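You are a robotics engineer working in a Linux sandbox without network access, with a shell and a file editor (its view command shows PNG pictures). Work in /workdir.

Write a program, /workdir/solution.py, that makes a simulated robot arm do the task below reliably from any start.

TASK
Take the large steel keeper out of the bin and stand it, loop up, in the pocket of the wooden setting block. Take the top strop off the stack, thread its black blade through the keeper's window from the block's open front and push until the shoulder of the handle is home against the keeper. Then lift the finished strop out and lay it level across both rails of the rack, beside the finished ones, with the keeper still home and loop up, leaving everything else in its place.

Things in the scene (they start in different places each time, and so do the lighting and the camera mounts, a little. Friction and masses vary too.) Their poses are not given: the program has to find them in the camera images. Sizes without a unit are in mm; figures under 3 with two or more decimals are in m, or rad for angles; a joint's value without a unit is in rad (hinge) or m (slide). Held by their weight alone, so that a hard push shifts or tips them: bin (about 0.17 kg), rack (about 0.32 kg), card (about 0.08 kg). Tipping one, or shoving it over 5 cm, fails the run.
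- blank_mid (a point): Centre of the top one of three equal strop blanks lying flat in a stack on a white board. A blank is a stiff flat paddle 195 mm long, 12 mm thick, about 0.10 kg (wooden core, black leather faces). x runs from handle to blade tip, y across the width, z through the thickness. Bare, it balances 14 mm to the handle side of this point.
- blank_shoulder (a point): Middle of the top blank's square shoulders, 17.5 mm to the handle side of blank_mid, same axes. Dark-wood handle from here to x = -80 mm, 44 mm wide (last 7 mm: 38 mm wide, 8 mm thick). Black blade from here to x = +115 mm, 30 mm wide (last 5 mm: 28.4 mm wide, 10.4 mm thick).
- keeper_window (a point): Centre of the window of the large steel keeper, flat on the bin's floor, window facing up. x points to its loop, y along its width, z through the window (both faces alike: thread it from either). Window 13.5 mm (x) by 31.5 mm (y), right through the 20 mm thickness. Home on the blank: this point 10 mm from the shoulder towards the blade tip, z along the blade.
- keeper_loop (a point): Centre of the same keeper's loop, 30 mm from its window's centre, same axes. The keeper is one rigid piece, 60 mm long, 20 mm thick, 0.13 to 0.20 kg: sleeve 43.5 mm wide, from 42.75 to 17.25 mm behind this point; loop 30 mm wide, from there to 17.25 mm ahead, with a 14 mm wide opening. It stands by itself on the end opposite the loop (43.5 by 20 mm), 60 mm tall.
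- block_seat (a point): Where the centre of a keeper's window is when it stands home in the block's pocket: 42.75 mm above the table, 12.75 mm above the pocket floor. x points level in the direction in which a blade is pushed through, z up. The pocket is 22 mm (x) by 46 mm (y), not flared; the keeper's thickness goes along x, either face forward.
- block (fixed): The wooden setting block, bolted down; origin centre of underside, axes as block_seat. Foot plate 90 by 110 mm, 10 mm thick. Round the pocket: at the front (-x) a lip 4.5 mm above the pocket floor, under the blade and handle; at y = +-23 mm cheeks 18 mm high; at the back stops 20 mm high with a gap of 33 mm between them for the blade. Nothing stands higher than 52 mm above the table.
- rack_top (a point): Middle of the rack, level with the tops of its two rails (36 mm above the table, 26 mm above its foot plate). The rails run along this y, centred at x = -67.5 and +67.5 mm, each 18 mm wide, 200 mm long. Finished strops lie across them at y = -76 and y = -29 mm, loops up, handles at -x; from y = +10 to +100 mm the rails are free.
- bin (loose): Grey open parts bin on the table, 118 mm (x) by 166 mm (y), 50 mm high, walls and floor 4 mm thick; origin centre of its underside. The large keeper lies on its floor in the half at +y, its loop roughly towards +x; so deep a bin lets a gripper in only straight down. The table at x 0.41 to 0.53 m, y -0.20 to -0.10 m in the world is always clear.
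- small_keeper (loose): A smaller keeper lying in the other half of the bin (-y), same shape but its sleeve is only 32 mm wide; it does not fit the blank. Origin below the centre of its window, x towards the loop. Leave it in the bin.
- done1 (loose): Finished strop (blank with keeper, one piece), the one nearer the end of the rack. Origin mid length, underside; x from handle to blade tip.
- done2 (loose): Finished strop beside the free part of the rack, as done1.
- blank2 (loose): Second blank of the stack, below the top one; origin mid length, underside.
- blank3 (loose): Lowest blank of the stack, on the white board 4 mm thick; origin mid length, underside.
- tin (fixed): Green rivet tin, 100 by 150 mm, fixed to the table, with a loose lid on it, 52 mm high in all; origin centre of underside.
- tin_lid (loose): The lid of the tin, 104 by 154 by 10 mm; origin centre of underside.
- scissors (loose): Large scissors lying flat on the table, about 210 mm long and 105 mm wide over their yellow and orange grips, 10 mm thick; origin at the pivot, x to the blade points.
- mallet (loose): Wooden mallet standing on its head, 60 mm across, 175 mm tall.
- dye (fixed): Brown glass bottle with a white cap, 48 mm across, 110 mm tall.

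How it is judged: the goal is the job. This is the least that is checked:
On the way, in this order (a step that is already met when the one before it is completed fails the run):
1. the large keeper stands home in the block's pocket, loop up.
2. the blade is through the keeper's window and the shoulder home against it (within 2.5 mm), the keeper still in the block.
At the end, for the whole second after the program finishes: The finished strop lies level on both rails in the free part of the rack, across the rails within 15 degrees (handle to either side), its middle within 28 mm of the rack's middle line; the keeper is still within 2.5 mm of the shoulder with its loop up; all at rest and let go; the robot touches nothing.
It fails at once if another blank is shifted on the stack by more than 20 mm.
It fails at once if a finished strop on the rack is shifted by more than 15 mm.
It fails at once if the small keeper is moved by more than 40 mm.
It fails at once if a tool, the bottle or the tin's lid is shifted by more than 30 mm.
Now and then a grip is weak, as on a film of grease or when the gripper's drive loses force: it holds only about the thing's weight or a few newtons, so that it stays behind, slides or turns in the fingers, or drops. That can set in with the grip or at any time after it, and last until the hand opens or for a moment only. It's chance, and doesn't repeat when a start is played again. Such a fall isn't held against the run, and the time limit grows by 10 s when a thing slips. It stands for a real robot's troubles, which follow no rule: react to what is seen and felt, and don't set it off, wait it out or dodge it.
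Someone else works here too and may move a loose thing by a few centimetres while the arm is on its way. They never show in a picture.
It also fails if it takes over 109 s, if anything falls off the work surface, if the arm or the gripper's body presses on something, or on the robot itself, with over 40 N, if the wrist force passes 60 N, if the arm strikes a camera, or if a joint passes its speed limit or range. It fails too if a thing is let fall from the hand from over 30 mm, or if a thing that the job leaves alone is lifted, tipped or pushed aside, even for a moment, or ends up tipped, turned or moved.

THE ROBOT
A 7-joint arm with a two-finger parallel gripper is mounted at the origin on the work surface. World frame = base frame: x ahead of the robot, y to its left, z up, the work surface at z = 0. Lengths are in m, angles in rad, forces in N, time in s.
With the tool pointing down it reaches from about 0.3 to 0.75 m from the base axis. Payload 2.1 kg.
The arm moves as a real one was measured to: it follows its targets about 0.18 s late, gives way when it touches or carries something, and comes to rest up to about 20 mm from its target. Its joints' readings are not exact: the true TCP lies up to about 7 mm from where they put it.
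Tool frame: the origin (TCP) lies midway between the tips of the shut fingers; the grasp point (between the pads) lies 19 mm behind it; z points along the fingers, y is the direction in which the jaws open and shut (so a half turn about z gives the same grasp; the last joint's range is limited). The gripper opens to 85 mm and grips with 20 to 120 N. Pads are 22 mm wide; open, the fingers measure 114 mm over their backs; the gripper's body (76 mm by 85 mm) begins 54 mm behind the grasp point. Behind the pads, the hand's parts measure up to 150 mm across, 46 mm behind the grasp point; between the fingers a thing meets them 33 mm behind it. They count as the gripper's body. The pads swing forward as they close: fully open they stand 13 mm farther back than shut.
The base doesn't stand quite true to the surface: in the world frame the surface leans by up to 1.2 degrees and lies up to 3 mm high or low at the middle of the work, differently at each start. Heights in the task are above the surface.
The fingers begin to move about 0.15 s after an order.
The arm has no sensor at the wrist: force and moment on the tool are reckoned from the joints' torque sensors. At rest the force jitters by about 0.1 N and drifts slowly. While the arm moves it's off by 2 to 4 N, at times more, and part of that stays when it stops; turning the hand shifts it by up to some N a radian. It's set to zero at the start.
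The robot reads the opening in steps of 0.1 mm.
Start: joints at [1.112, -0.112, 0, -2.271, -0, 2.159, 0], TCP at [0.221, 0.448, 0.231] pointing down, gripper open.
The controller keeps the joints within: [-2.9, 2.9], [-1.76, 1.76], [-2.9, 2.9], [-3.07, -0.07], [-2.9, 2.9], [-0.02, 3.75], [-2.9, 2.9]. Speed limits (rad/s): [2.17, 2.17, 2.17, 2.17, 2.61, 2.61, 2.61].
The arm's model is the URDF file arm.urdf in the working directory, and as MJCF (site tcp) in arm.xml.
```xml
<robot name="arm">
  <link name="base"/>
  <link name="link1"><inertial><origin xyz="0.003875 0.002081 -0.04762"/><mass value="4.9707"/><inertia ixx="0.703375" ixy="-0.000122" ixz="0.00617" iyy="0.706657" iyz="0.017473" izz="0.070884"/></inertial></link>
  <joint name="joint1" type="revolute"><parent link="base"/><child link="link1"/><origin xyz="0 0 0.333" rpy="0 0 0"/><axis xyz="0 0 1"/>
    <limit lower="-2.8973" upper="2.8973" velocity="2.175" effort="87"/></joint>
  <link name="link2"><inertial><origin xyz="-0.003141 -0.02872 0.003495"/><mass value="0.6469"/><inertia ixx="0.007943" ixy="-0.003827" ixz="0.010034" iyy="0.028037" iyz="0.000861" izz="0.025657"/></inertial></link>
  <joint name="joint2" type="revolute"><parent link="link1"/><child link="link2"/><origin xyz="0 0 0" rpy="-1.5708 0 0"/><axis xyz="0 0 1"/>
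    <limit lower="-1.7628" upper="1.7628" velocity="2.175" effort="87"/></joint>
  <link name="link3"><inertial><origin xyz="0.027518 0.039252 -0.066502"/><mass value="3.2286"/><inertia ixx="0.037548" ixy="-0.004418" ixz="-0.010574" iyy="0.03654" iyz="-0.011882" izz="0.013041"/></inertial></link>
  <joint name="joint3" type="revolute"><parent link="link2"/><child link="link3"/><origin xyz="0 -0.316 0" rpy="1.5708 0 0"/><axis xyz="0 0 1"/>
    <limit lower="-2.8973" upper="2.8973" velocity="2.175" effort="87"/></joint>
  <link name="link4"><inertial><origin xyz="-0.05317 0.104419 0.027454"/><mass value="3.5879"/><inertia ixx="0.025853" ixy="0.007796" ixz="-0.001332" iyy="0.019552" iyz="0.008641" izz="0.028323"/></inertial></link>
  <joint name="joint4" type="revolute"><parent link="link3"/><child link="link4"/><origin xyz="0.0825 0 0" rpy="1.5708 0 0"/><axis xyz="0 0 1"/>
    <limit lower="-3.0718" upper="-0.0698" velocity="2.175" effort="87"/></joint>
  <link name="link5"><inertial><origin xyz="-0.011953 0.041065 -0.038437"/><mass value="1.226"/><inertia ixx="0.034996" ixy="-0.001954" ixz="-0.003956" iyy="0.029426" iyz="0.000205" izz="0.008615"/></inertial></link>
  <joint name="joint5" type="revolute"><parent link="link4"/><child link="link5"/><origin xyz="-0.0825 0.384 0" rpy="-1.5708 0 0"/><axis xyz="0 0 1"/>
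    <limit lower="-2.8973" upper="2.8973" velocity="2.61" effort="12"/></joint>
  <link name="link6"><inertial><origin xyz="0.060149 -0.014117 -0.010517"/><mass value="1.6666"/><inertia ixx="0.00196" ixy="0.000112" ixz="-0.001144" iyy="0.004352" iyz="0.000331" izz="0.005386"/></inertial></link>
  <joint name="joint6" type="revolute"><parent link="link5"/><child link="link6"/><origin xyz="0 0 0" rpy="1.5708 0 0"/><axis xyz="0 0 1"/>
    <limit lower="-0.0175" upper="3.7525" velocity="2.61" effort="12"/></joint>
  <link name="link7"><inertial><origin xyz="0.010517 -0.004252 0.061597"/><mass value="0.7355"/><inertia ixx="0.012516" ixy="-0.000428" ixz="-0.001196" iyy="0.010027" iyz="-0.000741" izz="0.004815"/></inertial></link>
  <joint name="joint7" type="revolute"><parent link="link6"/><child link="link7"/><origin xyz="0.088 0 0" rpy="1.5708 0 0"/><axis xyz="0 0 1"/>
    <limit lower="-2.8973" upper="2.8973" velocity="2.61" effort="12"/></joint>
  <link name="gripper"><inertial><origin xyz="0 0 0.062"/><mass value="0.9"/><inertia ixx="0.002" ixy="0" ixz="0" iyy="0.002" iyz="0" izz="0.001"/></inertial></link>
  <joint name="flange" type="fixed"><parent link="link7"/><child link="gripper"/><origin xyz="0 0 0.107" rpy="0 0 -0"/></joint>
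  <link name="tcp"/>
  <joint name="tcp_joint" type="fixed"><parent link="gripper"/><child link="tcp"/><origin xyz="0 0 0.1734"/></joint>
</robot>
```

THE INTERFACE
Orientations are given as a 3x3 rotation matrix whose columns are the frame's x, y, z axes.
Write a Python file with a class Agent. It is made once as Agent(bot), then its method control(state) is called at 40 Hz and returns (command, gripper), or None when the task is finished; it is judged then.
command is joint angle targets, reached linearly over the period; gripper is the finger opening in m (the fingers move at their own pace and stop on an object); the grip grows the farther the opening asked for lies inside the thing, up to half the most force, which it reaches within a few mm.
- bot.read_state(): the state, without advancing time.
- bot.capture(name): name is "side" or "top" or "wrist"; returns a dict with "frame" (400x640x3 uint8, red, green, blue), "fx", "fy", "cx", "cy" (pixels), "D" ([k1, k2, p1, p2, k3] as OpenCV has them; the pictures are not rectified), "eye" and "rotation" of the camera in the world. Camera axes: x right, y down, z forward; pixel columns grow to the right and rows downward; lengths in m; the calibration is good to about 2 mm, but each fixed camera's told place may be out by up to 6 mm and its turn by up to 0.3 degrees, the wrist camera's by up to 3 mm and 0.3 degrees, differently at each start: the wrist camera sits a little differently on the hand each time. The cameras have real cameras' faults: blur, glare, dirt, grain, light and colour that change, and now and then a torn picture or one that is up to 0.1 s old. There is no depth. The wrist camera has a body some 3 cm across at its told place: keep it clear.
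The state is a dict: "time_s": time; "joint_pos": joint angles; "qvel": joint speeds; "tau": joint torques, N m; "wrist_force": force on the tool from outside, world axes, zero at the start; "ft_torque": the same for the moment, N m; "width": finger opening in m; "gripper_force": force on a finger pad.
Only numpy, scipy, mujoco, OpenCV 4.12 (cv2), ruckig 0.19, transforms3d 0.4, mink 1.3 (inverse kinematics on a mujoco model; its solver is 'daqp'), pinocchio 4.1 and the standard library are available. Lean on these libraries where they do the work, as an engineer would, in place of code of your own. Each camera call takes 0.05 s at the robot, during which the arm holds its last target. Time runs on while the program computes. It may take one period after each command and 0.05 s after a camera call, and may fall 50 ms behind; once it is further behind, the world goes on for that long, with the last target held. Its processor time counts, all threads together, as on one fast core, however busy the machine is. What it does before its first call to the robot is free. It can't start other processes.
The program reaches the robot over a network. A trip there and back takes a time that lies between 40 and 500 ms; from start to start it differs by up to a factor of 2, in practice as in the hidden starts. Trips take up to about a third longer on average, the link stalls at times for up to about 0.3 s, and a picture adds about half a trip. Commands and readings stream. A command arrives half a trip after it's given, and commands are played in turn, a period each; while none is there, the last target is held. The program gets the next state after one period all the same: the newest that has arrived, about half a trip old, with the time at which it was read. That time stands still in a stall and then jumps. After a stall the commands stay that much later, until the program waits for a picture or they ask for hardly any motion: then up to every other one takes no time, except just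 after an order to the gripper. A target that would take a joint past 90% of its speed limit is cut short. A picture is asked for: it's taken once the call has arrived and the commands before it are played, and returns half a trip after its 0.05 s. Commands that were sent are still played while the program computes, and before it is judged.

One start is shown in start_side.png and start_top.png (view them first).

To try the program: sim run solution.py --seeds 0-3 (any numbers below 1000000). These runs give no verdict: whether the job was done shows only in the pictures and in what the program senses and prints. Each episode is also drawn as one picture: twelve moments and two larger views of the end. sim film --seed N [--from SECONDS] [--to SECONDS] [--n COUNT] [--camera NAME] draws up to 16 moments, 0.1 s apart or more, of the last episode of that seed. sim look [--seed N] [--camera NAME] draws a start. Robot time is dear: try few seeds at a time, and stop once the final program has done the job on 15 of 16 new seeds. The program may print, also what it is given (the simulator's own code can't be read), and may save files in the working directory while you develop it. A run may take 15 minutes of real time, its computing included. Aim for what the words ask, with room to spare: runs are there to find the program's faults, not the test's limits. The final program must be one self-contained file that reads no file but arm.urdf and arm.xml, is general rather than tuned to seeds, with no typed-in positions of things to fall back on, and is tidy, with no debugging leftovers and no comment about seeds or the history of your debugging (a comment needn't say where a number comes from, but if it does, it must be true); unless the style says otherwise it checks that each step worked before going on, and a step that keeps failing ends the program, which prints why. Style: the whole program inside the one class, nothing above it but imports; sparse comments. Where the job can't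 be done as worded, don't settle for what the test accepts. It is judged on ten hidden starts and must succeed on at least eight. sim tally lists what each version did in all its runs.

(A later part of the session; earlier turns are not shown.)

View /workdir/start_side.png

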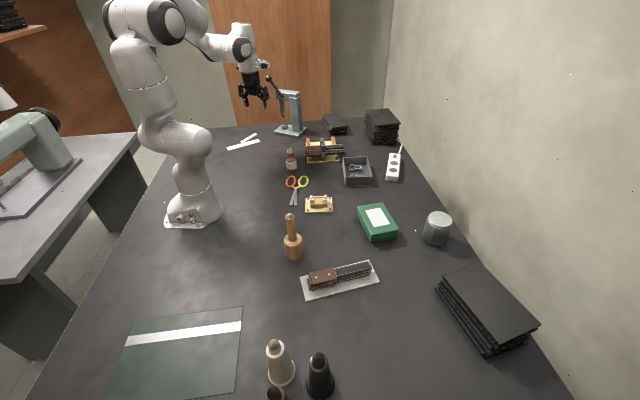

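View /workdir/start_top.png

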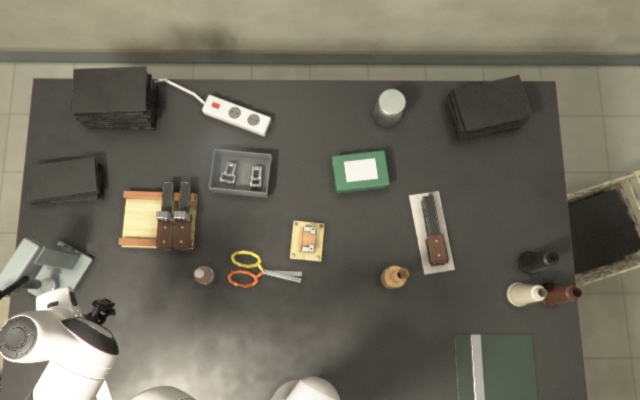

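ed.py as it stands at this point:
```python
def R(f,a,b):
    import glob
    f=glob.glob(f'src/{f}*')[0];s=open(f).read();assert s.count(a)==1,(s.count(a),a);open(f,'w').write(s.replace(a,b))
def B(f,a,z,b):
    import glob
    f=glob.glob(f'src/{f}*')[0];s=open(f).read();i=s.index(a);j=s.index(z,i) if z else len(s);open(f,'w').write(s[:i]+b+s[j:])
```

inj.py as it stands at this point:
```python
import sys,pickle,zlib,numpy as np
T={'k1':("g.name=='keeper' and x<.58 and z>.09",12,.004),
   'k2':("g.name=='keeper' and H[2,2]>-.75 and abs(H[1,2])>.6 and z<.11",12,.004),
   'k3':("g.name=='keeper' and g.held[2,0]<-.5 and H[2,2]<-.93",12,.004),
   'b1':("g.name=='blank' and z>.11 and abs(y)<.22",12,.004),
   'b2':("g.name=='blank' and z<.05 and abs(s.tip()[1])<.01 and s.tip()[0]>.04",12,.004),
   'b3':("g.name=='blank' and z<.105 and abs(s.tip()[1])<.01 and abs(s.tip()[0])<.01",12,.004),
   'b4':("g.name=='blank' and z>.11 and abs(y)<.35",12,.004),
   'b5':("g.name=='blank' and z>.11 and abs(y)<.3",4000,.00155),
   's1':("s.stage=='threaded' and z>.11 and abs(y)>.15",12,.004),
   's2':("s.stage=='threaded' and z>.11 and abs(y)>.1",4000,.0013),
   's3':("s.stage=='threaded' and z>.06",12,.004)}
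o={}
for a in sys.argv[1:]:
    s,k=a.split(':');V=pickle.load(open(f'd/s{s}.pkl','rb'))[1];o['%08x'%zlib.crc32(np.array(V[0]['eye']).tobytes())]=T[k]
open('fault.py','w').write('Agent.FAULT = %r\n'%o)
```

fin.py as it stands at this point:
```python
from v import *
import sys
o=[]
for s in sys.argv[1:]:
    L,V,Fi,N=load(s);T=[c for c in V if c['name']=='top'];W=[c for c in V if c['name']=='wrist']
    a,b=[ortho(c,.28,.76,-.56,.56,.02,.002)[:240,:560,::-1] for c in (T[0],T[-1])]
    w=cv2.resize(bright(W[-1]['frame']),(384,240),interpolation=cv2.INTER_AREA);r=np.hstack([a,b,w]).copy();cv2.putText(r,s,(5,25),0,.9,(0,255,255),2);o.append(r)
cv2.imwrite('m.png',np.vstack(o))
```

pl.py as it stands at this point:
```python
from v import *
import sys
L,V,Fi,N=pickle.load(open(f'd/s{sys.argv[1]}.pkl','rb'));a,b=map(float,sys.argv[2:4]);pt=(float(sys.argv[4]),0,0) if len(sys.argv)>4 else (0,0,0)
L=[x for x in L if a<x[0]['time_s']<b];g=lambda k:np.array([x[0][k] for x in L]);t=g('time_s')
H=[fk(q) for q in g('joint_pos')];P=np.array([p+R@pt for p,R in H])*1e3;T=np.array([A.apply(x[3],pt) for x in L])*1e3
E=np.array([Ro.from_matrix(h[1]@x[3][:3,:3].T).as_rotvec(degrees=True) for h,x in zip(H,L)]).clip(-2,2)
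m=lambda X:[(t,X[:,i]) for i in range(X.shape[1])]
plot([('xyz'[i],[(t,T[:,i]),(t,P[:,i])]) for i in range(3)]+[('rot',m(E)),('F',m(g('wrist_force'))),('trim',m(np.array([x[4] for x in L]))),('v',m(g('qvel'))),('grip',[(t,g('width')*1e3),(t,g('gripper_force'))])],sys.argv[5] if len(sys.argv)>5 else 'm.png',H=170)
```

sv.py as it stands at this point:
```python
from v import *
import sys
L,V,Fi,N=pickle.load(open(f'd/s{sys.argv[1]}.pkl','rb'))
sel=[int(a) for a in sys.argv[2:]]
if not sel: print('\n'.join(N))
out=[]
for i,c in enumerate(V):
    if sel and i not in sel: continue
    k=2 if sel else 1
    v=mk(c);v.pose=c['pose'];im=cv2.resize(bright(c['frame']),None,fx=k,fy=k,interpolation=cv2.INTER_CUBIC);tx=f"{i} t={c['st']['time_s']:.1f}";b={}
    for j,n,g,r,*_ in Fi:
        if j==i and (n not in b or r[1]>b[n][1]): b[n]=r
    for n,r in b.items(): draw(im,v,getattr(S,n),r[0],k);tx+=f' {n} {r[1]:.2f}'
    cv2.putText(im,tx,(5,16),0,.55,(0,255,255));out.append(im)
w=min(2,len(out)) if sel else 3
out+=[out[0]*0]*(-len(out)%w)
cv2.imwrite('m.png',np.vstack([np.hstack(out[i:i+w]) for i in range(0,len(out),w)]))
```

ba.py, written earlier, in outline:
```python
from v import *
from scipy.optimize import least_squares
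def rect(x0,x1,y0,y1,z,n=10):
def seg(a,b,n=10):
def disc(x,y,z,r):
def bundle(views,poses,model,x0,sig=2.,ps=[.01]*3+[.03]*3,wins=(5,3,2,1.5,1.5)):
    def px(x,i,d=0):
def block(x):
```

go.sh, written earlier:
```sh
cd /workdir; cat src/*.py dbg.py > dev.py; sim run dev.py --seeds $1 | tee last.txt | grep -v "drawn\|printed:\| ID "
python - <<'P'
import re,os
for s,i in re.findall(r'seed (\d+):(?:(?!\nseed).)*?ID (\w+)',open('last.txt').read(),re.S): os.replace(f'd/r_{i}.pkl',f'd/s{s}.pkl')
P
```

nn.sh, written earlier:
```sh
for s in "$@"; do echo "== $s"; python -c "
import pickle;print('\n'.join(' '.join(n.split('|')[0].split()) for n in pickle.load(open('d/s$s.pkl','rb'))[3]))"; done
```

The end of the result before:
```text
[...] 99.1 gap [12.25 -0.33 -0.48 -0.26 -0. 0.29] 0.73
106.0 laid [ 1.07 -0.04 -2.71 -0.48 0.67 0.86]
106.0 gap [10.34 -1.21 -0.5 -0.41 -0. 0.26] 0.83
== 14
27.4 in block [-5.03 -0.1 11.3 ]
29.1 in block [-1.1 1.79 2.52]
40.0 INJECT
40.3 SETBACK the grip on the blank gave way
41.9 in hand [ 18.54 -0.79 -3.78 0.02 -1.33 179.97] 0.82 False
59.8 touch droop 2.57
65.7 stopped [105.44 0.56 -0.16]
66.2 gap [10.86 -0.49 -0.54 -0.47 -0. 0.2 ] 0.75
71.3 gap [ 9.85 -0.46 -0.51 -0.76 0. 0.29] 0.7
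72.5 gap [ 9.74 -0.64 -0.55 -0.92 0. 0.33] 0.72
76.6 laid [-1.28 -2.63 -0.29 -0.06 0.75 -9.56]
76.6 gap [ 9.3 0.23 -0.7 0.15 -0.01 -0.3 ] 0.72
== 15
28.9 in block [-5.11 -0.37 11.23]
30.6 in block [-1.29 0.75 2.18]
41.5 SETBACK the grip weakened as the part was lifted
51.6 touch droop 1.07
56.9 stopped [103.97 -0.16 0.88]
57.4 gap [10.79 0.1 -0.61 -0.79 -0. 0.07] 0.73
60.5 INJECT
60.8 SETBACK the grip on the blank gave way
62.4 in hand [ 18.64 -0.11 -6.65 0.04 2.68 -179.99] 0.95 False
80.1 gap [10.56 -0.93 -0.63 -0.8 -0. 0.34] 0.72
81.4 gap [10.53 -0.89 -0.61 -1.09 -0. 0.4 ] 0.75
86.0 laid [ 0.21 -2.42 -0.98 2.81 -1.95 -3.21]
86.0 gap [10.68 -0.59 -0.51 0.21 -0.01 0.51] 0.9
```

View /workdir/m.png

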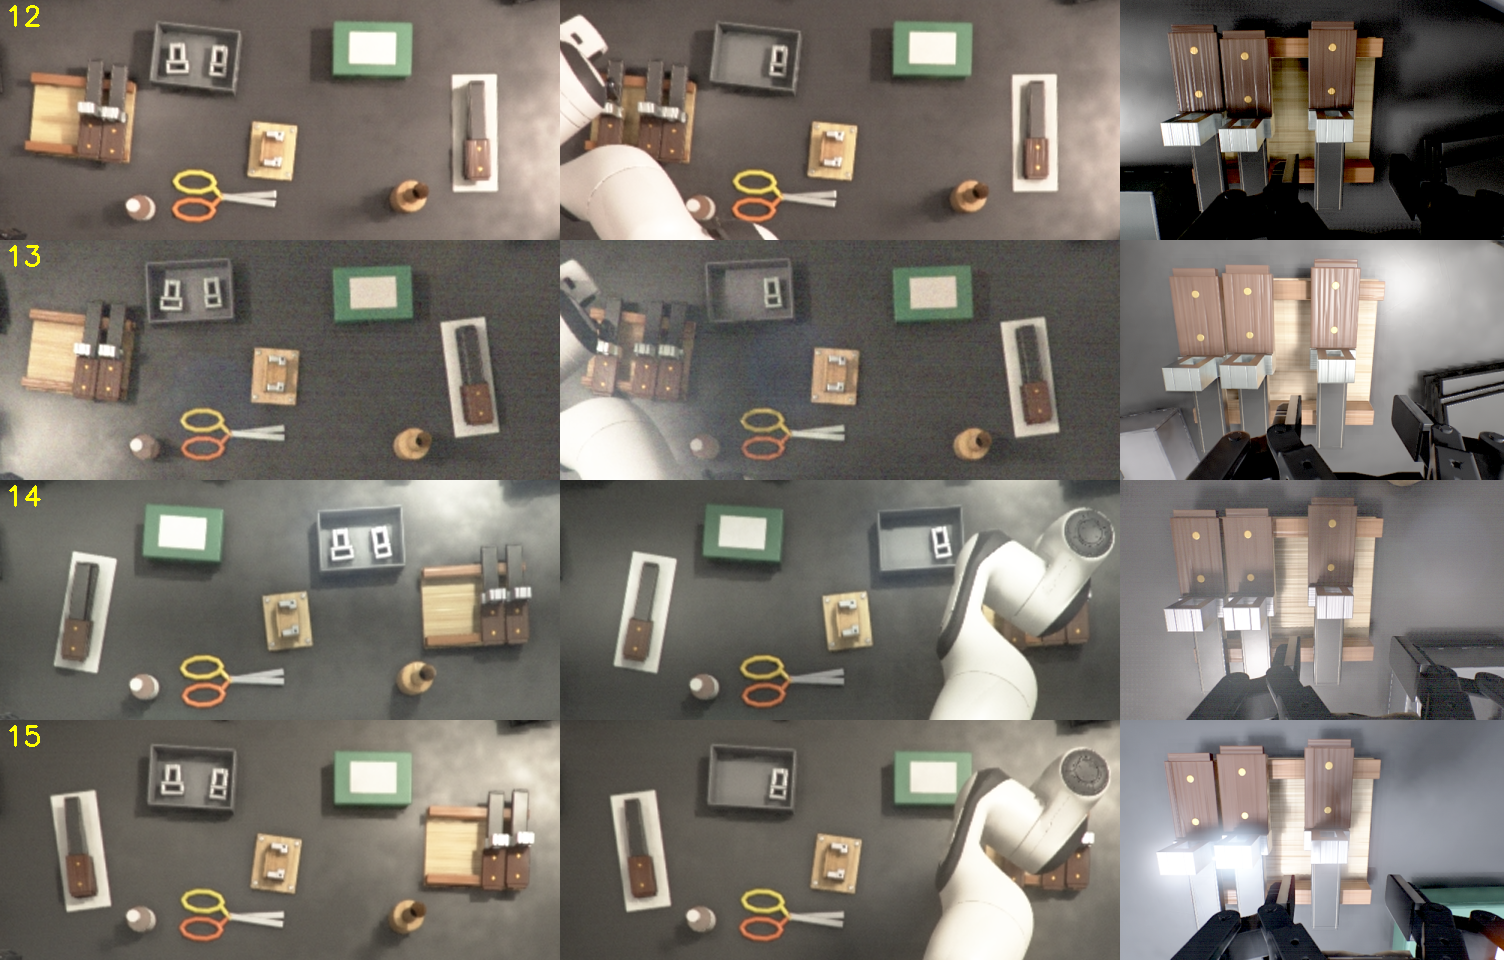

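```bash
cd /workdir; sh nn.sh 13 | awk '$1>64 && $1<98'; python - <<'E'
from ed import *
R(4,"self.grasp.seen) < 0.002:","self.grasp.seen) < 0.0025:")
R(4,"block, 0.025, 0.15)","block, 0.04, 0.15)")
R(3,"self.rack @ slots[1], 0.06, 0.3)","self.rack @ slots[1], 0.075, 0.3)")
E
python inj.py 12:k3; cat >> fault.py <<'E'
_ID=list(Agent.FAULT)[0]; Agent.FAULT={}
def _lay(s, yaw=0.0):
    if s.id==_ID and not hasattr(s,'once'):
        s.once=1
        yield from s.travel(s.pose(.53,-.15,.1,roll=-1.35)@s.down(),.16)
        yield from s.wait(.5); yield from s.release(.03); yield from s.wait(.2)
        yield from s.move(s.target@s.pose(z=-.05))
        yield from s.travel(s.down(.53,-.13,.16),.18)
        raise s.Setback('test')
    return (yield from _Base.lay_keeper(s,yaw))
Agent.lay_keeper=_lay
E
sh go.sh 12,16,17,18; sh nn.sh 12 16 17 18 | grep "==\|droop\|stopped\|freed\|SETB\|in block\|laid\|scan\|False\|INJ\|depth"; python fin.py 12 16 17 18
```

View /workdir/m.png

```text
64.1 SETBACK the grip on the blank gave way
64.6 SETBACK the blank slipped out of the fingers
69.4 scan [495.3 125.41 4.36 86.75 15.61 0.4 ] 0.88
69.4 scan [490.09 127.03 30.36 89.58 1.68 9.32] 0.59
72.5 locate [491.46 53.77 35.09 -93.88 -23.71 -0.5 ] 0.91
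80.0 in hand [ 17.35 0.21 -4.1 -0.02 -4.83 -179.98] 0.94 True
80.0 SETBACK the strop has moved in the fingers
81.5 in hand [ 17.18 0.22 -3.81 -0.06 -5.44 -179.98] 0.95 True
89.7 locate [515.59 191.15 13.79 -89.32 -0.27 -0.1 ] 0.82
91.2 locate [514.78 191.36 15.42 -89.8 -0.13 -0.02] 0.95
97.8 in hand [ 18.96 -0.11 -2.67 0. -0.65 179.99] 0.86 True
97.8 gap [11.08 -0.64 -0.5 -0.51 0. 0.29] 0.72
97.8 handles [518.15 323.44 48.18 -6.5 -0.02 -0.8 ] 0.88 [520.84 370.23 46.05 -6.97 0.27 -1.22] 0.93
97.8 rack [529.5 398.4 40.27 -6.73 0. 0. ] [532.09 398.4 40.48 -6.48 -0. 0.01] 0.9 [534. 405. 36. -6.88 0. 0. ]
seed 12: ran (78.93 s, 2.99 s of it while the program computed)
  peaks (forces smoothed over 0.04 s; joint_speed as a share of its limit): {'wrist_N': 15.98, 'joint_speed': 0.83}
    At 16.1 s: test.
    The finished strop lies on the rack.
seed 16: ran (68.6 s, 2.12 s of it while the program computed)
  peaks (forces smoothed over 0.04 s; joint_speed as a share of its limit): {'wrist_N': 15.99, 'joint_speed': 0.77}
    The finished strop lies on the rack.
seed 17: ran (67.44 s, 2.12 s of it while the program computed)
  peaks (forces smoothed over 0.04 s; joint_speed as a share of its limit): {'wrist_N': 14.62, 'joint_speed': 0.77}
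    The finished strop lies on the rack.
seed 18: ran (77.53 s, 3.17 s of it while the program computed)
  peaks (forces smoothed over 0.04 s; joint_speed as a share of its limit): {'wrist_N': 14.84, 'joint_speed': 0.75}
    At 11.1 s: something keeps the hand from its goal.
    The finished strop lies on the rack.
4 run
== 12
16.1 SETBACK test
18.4 scan [ 513.82 -171.46 18.49 -22.05 -0.54 -0.28] 0.95
18.4 scan [ 513.47 -171.52 19.68 -22.07 0.32 -1.16] 0.95
18.4 scan [ 523.95 -171.37 33.55 -114.4 3.57 -9.67] 0.62
18.4 scan [ 498.07 -163.62 59.75 -20.21 16.21 3.29] 0.72
30.5 depth error 0.58 True
41.7 in block [-5.1 -0.28 11.33]
43.4 in block [0.41 0.76 1.87]
60.7 touch droop 1.48
66.0 stopped [103.63 -0.25 0.81]
76.7 laid [ 2.97 -1. -1.74 0.76 -3.41 3.5 ]
== 16
18.1 depth error 0.54 True
29.9 in block [-5.09 -0.21 11.22]
31.6 in block [-1.38 1.11 2.51]
48.8 touch droop 2.92
55.1 stopped [103.62 0.68 0.32]
66.3 laid [ 1.99 -0.97 -1.94 2.33 -0.13 -4.63]
== 17
18.1 depth error -0.13 True
29.9 in block [-5.28 0.61 10.72]
31.6 in block [0.77 0.73 1.63]
47.1 touch droop 0.62
52.9 stopped [104.8 0.42 0.31]
65.0 laid [ 0.62 -1.06 -1.99 1.54 -1.17 -4.51]
== 18
11.1 SETBACK something keeps the hand from its goal
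15.7 scan [635.18 199.7 20.61 8.03 -2.3 -2.22] 0.93
15.7 scan [634.96 199.5 21.53 8.04 -1.56 -3.02] 0.93
15.7 scan [585.07 346.37 58.32 -81.2 3.93 -4.76] 0.6
15.7 scan [645.28 121.47 30.23 -8.61 -10.82 4.67] 0.65
29.1 depth error 1.85 True
40.8 in block [-5.08 -0.21 11.09]
42.5 in block [-0.08 0.94 1.82]
58.0 touch droop -0.15
63.4 stopped [103.69 0.49 1.14]
75.3 laid [ 0.81 -1.44 -1.75 -1.1 -2.35 -4.27]
```

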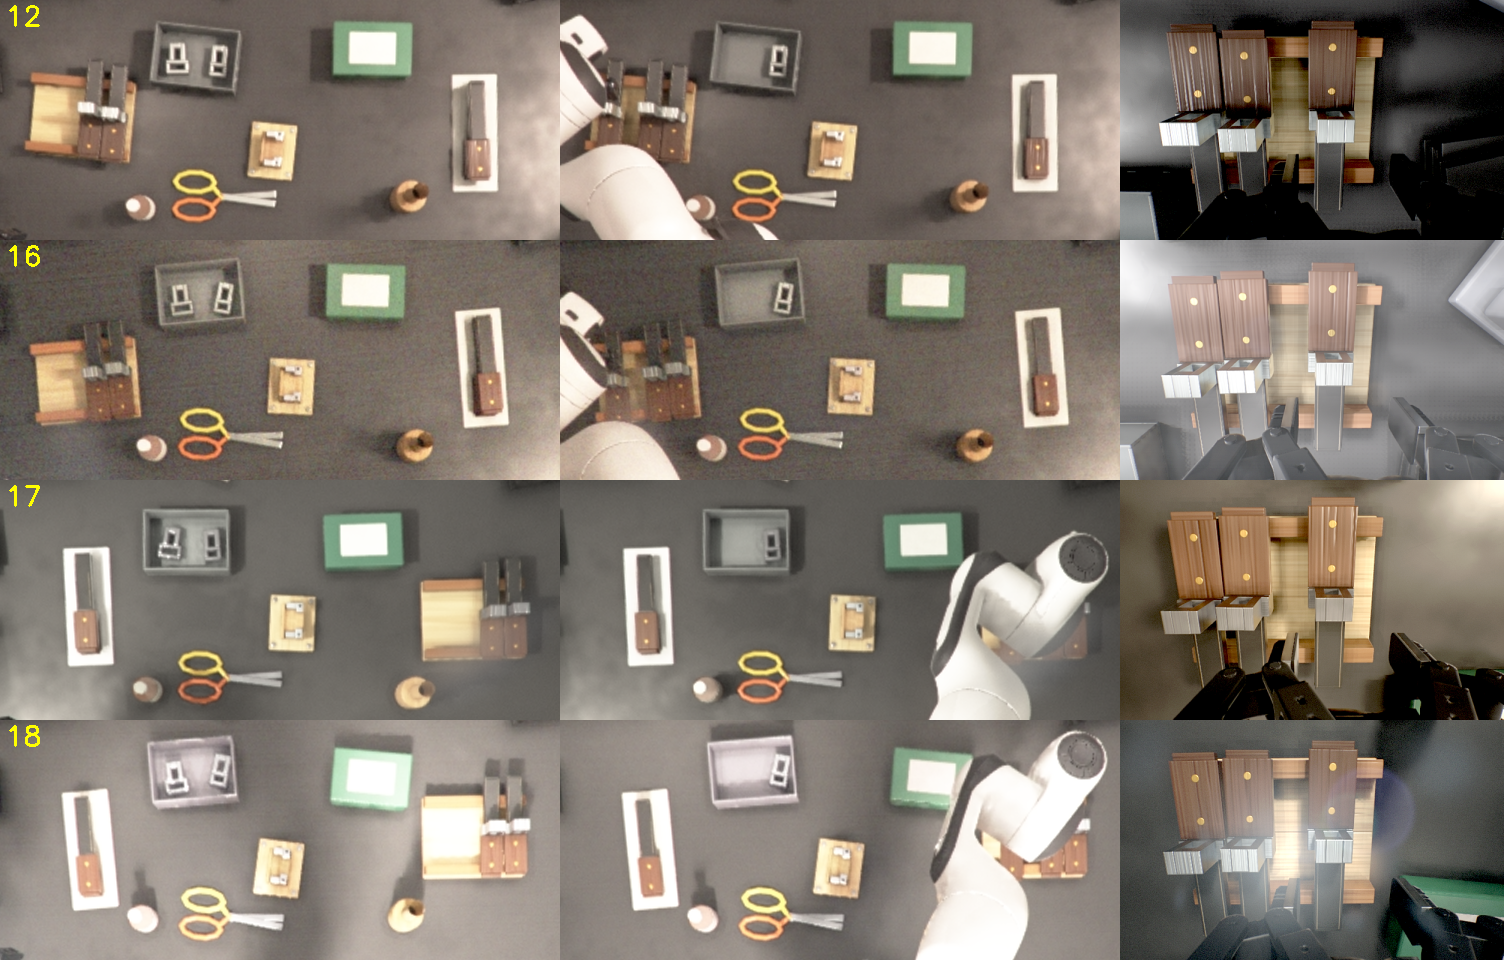

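```bash
cd /workdir; sh nn.sh 18 | head -22; sh nn.sh 3 4 5 6 7 8 9 10 11 12 13 14 15 16 17| grep "mount\|depth"| cut -c1-70 | paste - - ; python pl.py 18 6 21 0 m2.png; python sv.py 18 1 2 3 5
```

View /workdir/m.png

View /workdir/m2.png

```text
== 18
0.2 top [465. 9. 0. -96.88 0. 0. ] [657. 168. 0. 3.44 0. 0. ] [483.63 381.91 34. 6.88 0. 0. ] [ 522. -378. 36. 0. 0. 0.] [516. 217.5 6. -90. 0. 0. ]
3.5 locate [472.63 1.17 2.99 -96.77 -0.22 1.28] 0.91
5.3 bin [667.28 158.39 -3.02 4.95 -0.65 -0.55] 0.66
5.3 locate [634.85 200.45 23.16 8.61 -0.34 -0.07] 0.95
5.3 mount [-1.53 -0.16 2.28 -0. -0. -0. ] 0.36
5.3 clearance [-2, -2, -2, 15, -2, -2, 15, -2]
7.7 locate [630.64 201.6 20.62 8.95 -0.05 -0.11] 0.93
11.1 SETBACK something keeps the hand from its goal
15.7 bin [658.74 164.47 8.93 5.06 -0.62 -0.22] 0.86
15.7 scan [635.18 199.7 20.61 8.03 -2.3 -2.22] 0.93
15.7 scan [634.96 199.5 21.53 8.04 -1.56 -3.02] 0.93
15.7 scan [585.07 346.37 58.32 -81.2 3.93 -4.76] 0.6
15.7 scan [645.28 121.47 30.23 -8.61 -10.82 4.67] 0.65
15.7 clearance [6, 1, 4, 10, 4, 4, 10, 4]
18.1 locate [633.69 201.72 21.42 8.5 -0.69 -0.17] 0.92
24.2 in hand [-28.14 -1.05 -2.72 -0.01 0.72 180. ] 0.88 True
28.5 locate [ 461.05 -149.38 11.86 0.22 -0.06 0. ] 0.78
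29.1 depth error 1.85 True
31.0 locate [ 460.26 -151.67 11.59 -0.16 -0.14 -0.04] 0.7
38.6 in hand [-18.18 -0.81 17.43 -0.04 45.78 179.98] 0.61 True
38.6 block [471.81 -0.42 3.36 -96.71 0. 1.68] 0.67
4.7 mount [-0.37 0.53 1.26 0. -0. 0. ] 0.5484	5.3 mount [-0.33 0.37 -2.13 0. 0. 0. ] 0.625
4.8 mount [ 1.06 1.03 -1.51 -0. -0. 0. ] 0.48	15.3 depth error 0.97 True
5.3 mount [-0.77 1.2 2.14 0. -0. 0. ] 0.5927	4.9 mount [-0.23 -0.44 0.8 -0. -0. 0. ] 0.5
16.8 depth error 1.5 True	5.3 mount [-2.34 -1.1 0.52 0. -0. -0. ] 0.41
17.2 depth error 1.46 True	5.0 mount [-0.84 1.52 0.73 -0. -0. 0. ] 0.62
16.8 depth error 1.5 True	5.3 mount [-2.69 -1.5 -1.44 0. 0. 0. ] 0.62
17.6 depth error 1.0 True	5.3 mount [-2.99 1.06 -0.59 -0. -0. 0. ] 0.51
17.9 depth error 2.33 True	5.1 mount [-0.15 0.09 0.12 0. -0. 0. ] 0.37
30.5 depth error 0.58 True	5.2 mount [-1.35 1.78 0.26 -0. 0. 0. ] 0.52
18.1 depth error -0.22 True	5.0 mount [-0.98 0.1 0.29 -0. 0. -0. ] 0.39
16.3 depth error 1.5 True	5.0 mount [-1.45 -2.51 1.14 -0. -0. 0. ] 0.52
17.3 depth error 0.2 True	5.3 mount [-2.23 -0.27 0.57 0. -0. 0. ] 0.48
18.1 depth error 0.54 True	5.4 mount [ 0.14 -0.14 0.4 -0. -0. -0. ] 0.57
18.1 depth error -0.13 True
```

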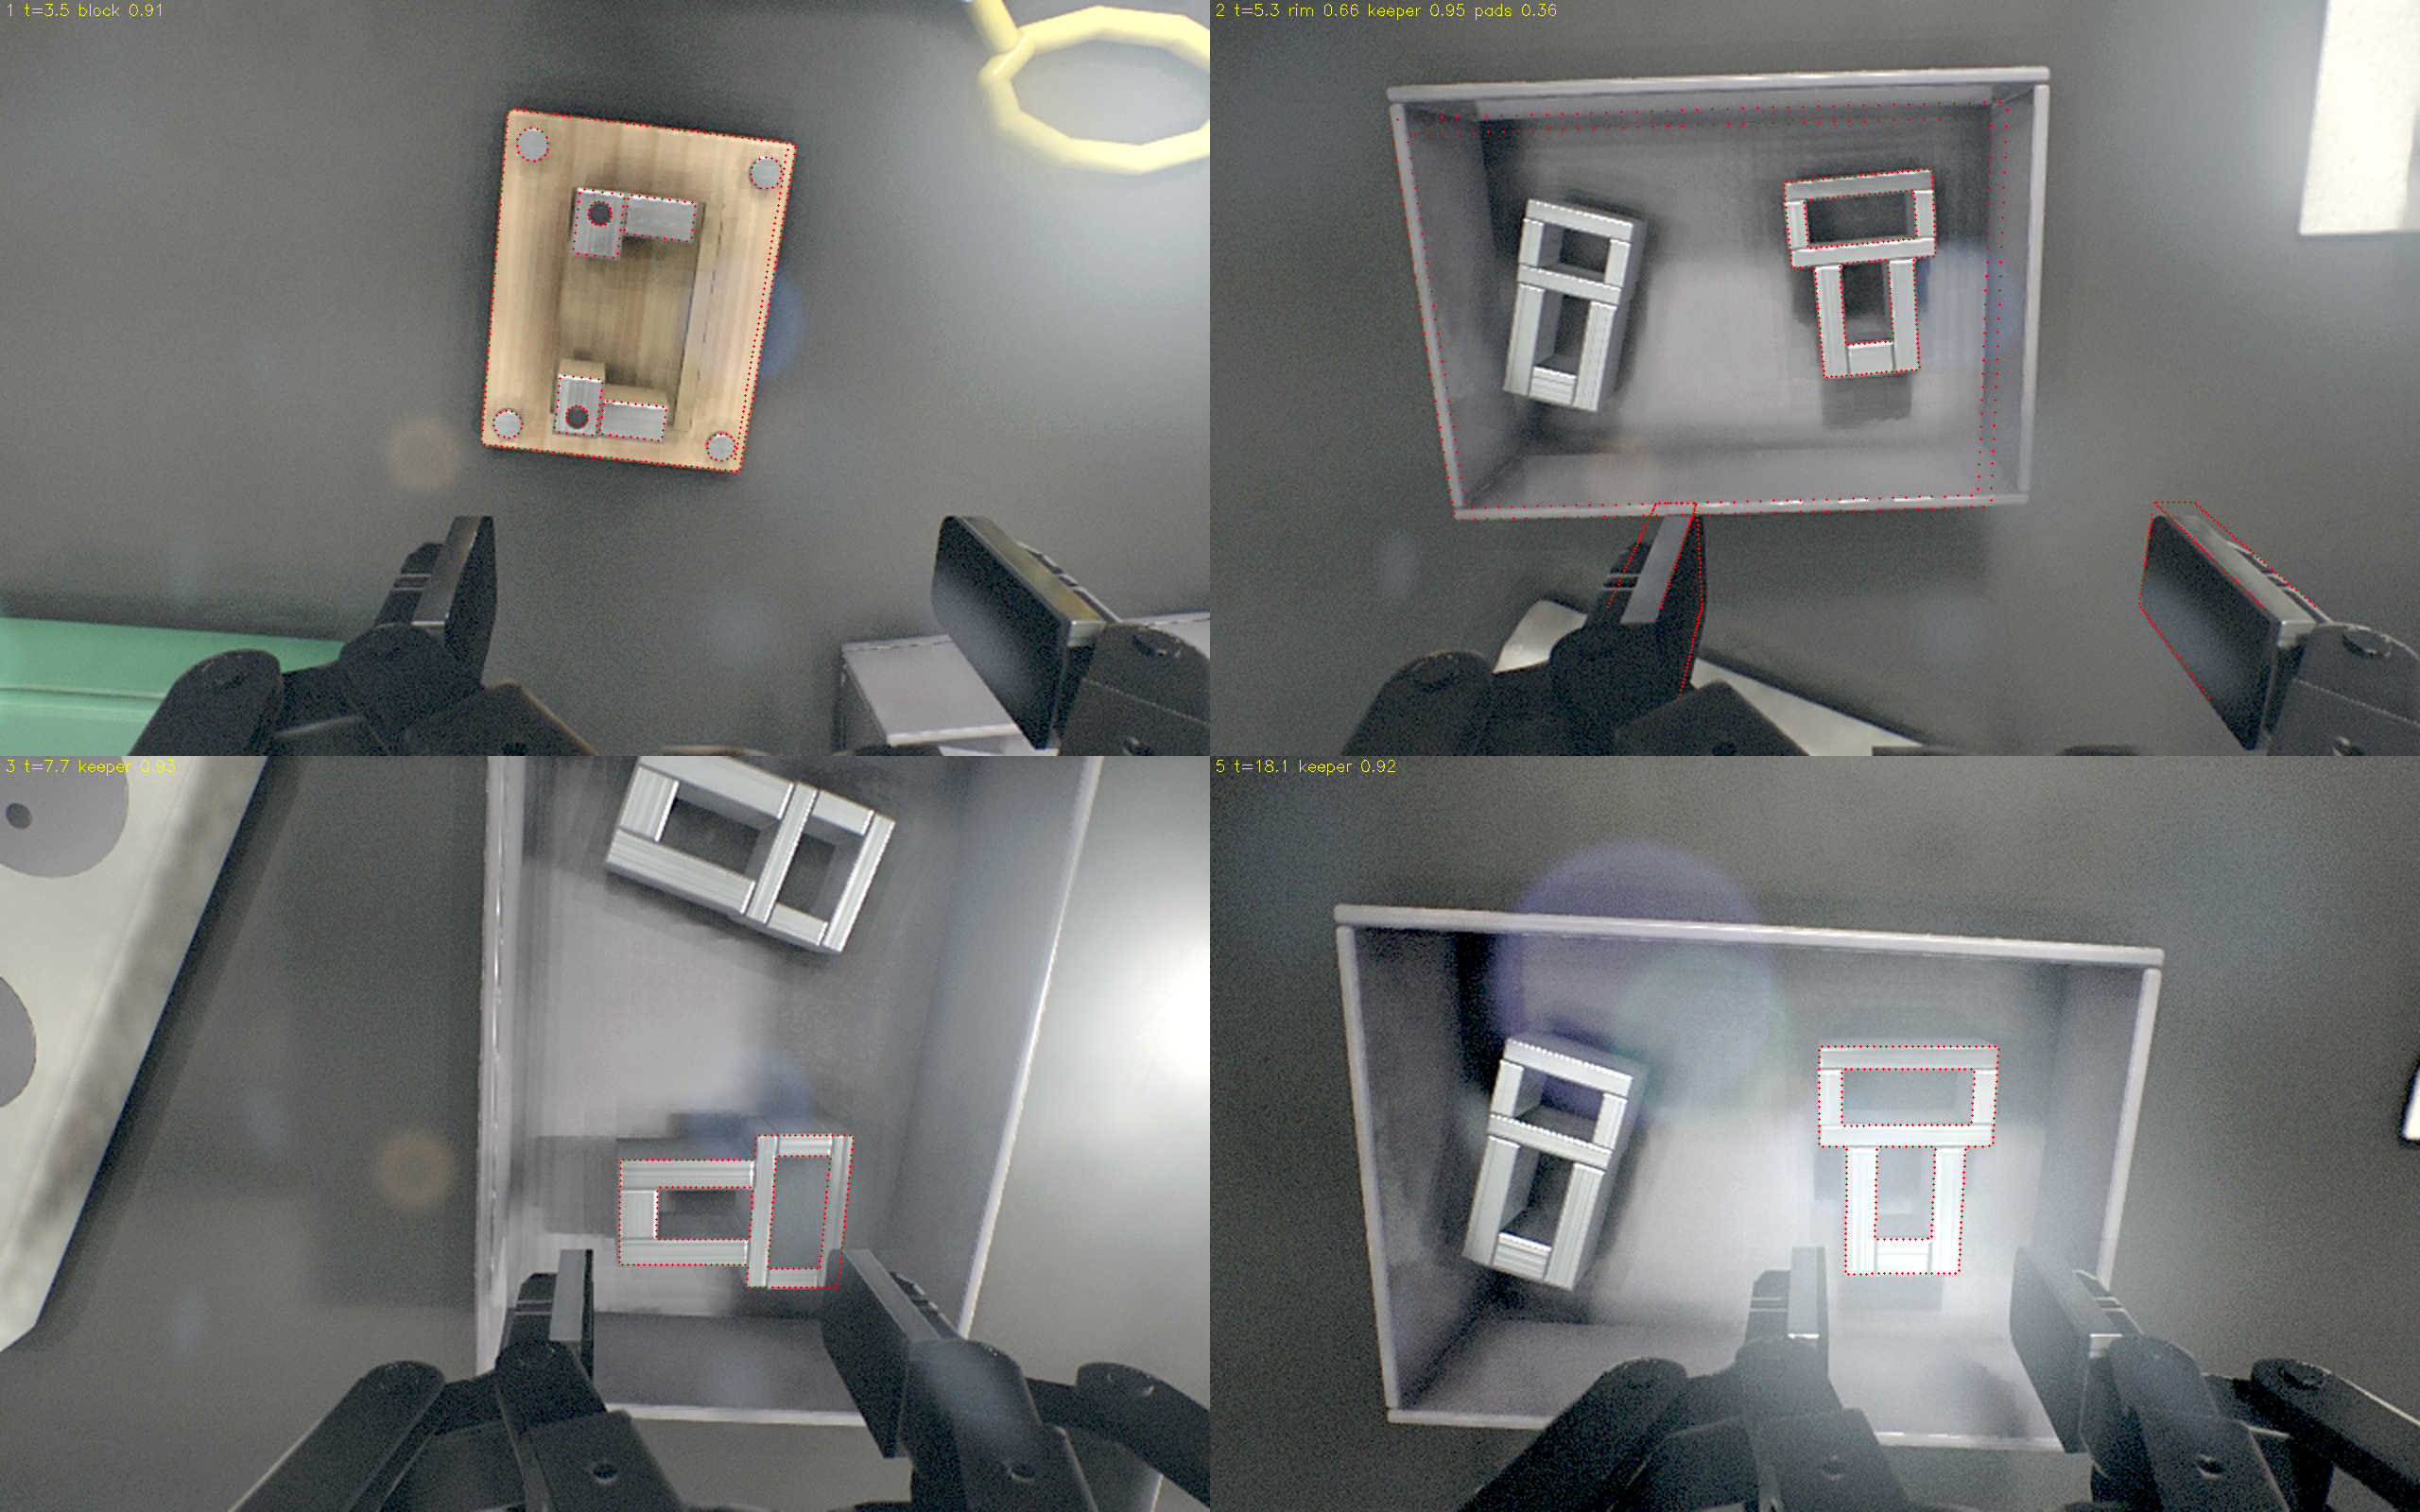

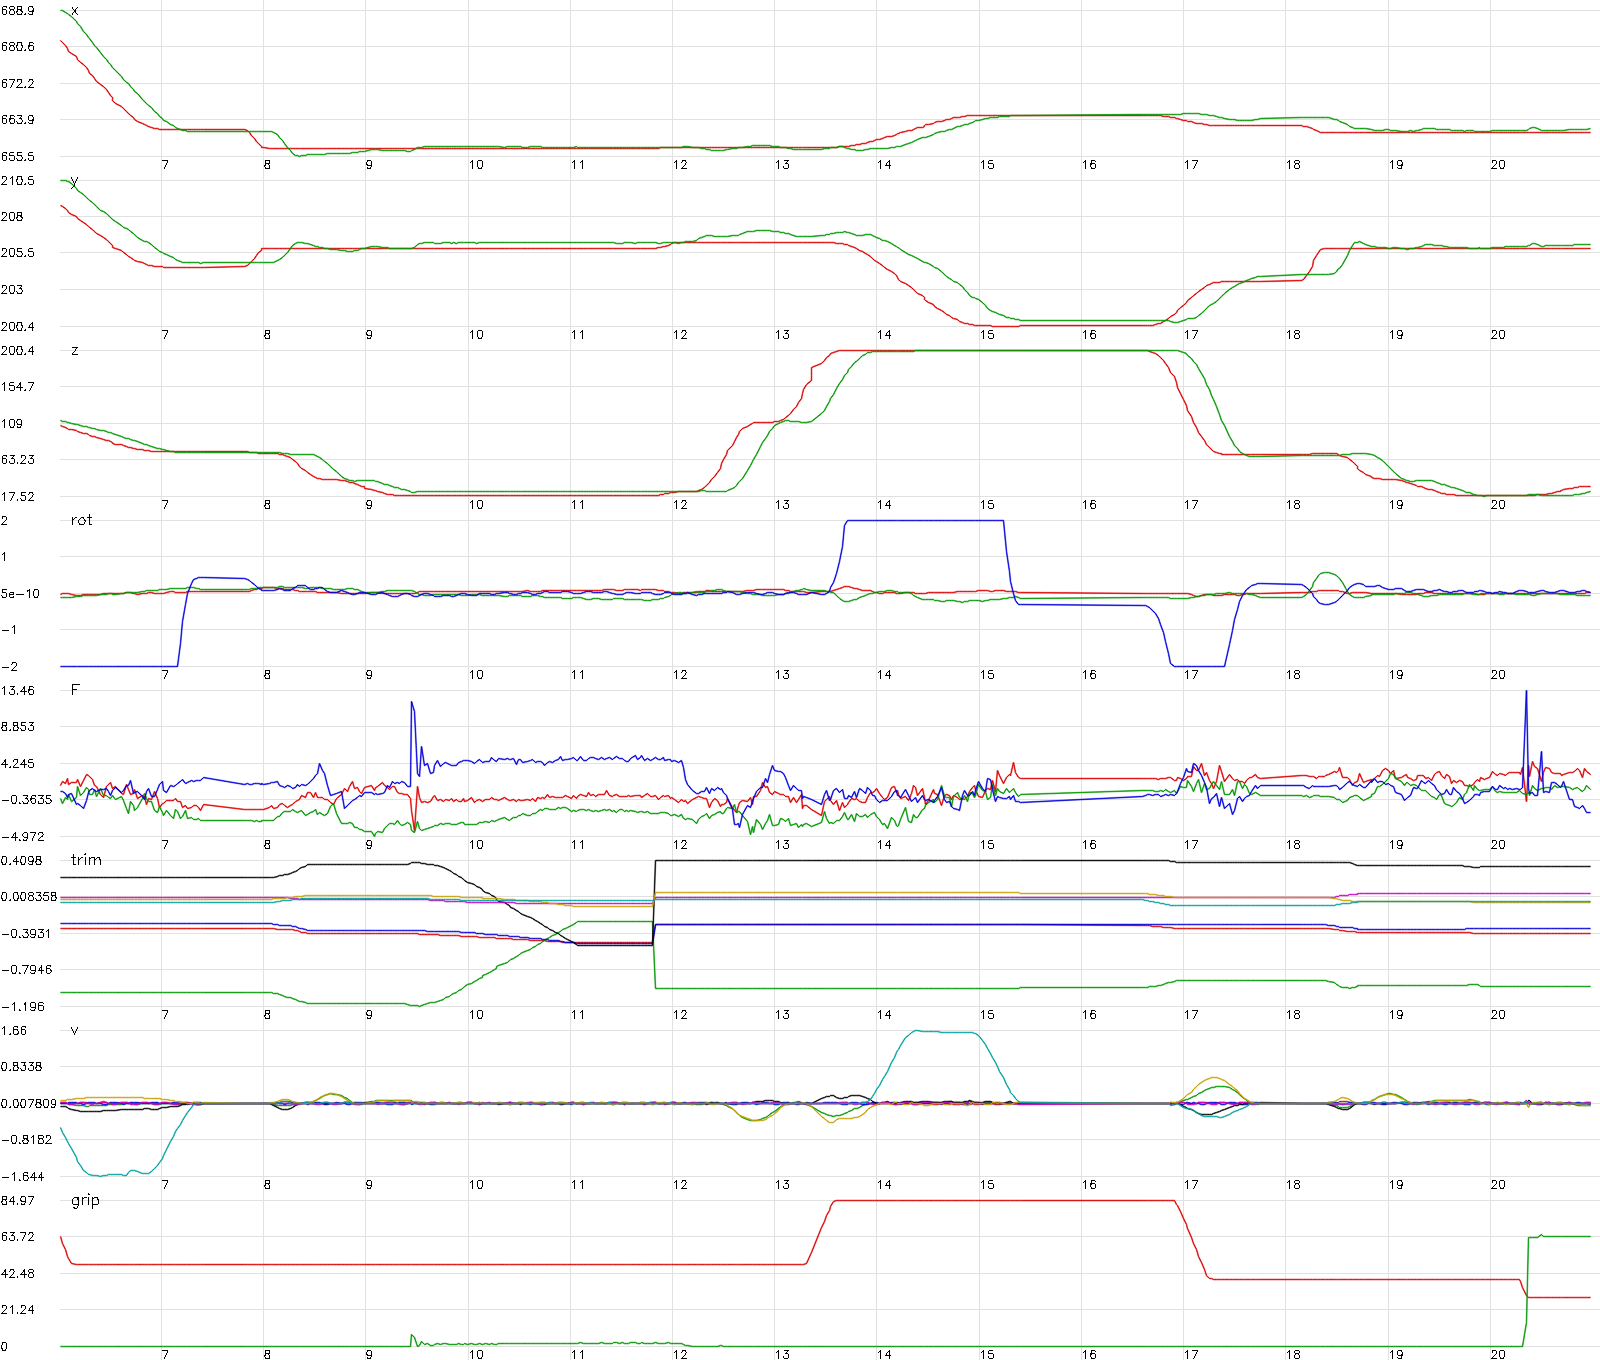

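```bash
cd /workdir; cat > t8.py <<'E'
from ba import *
import ba,re
A.shapes=S
def pad(x):
    w,yi,yo,zt,c=x;o=[]
    for s in (1,-1):
        o+=[seg((-w,s*yi,-46),(-w,s*yi,zt-3)),seg((-w,s*(yi+1.5),zt),(-w,s*yo,zt)),seg((-w,s*yo,zt-1),(-w,s*yo,-46)),seg((-w+3,s*42.5,zt-c),(w-3,s*42.5,zt-c)),seg((w,s*42.5,zt-4),(w,s*42.5,-40))]
    return o
vs=[];ps=[];ms=[]
for s in (5,7,8,9,10,11,12,13,14,15,16,17,18):
    L,V,Fi,N=load(s);W=[c for c in V if c['name']=='wrist' and c['st']['width']>.0845];v=vw(W[0]);v.image=10*np.exp(np.mean([mk(c).log for c in W],0)/2)
    c=[c for c in V if c['name']=='wrist'][-1];v.pose=np.linalg.inv(c['hand'])@c['pose'];vs.append(v)
    sh=A.shape([a[[0,-1],:3] for a in pad([10,43,49.5,-14,0])],spacing=1);v.solids=[];v.grain=0
    ps.append(A.best(A.fit(v,sh,A.pose(x,y),[.002]*3+[1e-5]*3,(4,2.5,2)) for x in (-.002,0,.002) for y in (-.001,0,.001))[0]);ms.append([n for n in N if 'in hand' in n][0][:40])
x,P=bundle(vs,ps,pad,[10,43,49.5,-14,0],ps=[.003,.003,.001]+[1e-6]*3,wins=(3,2,1.5,1.5));print('\n'.join(ms))
o=[]
for v,T in list(zip(vs,P))[::3][:4]:
    im=cv2.resize(bright(v.image-v.image.min()),None,fx=2,fy=2,interpolation=cv2.INTER_CUBIC);draw(im,v,NS(points=np.vstack(pad(x))[:,:3]/1e3),T,2);o.append(im[480:,340:1200])
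cv2.imwrite('m.png',np.vstack(o))
E
python t8.py
```

View /workdir/m.png

```text
[ 10.96  42.25  48.78 -18.68  -4.44] 0.24795499235282523
[-1.36 -0.05  0.48  0.    0.   -0.  ]
[-0.41  0.2  -0.5  -0.    0.   -0.  ]
[-1.67 -0.13  1.22  0.    0.   -0.  ]
[-0.89  0.13 -0.35  0.   -0.   -0.  ]
[-0.87  0.26 -0.28 -0.    0.   -0.  ]
[-1.15  0.12 -1.18 -0.    0.   -0.  ]
[-0.61  0.07 -0.82  0.    0.    0.  ]
[-0.6   0.12  0.1   0.    0.   -0.  ]
[ 0.31 -0.76 -0.73 -0.    0.   -0.  ]
[-1.61  0.04 -0.53 -0.    0.   -0.  ]
[-0.28  0.13 -0.49 -0.    0.   -0.  ]
[-0.9   0.22 -0.45 -0.    0.   -0.  ]
[-0.64 -0.96 -0.44 -0.    0.   -0.  ]
11.1 in hand [-27.11  -0.17  -3.12  -0.0
11.3 in hand [-27.97  -0.07  -2.23  -0.0
12.2 in hand [ -28.37   -0.51   -3.14   
12.3 in hand [-27.37  -0.28  -1.91  -0.0
12.8 in hand [ -28.04   -0.12   -3.01   
12.8 in hand [ -27.38   -0.3    -1.29   
26.1 in hand [-27.57  -0.18  -0.43  -0.0
13.0 in hand [-27.32  -0.27  -1.59  -0.0
12.0 in hand [-27.56  -0.88  -1.82  -0.0
12.9 in hand [-27.61  -0.4   -0.46  -0.0
13.2 in hand [-27.37  -0.19  -2.14  -0.0
13.1 in hand [ -27.95   -0.23   -1.54   
24.2 in hand [-28.14  -1.05  -2.72  -0.0
```

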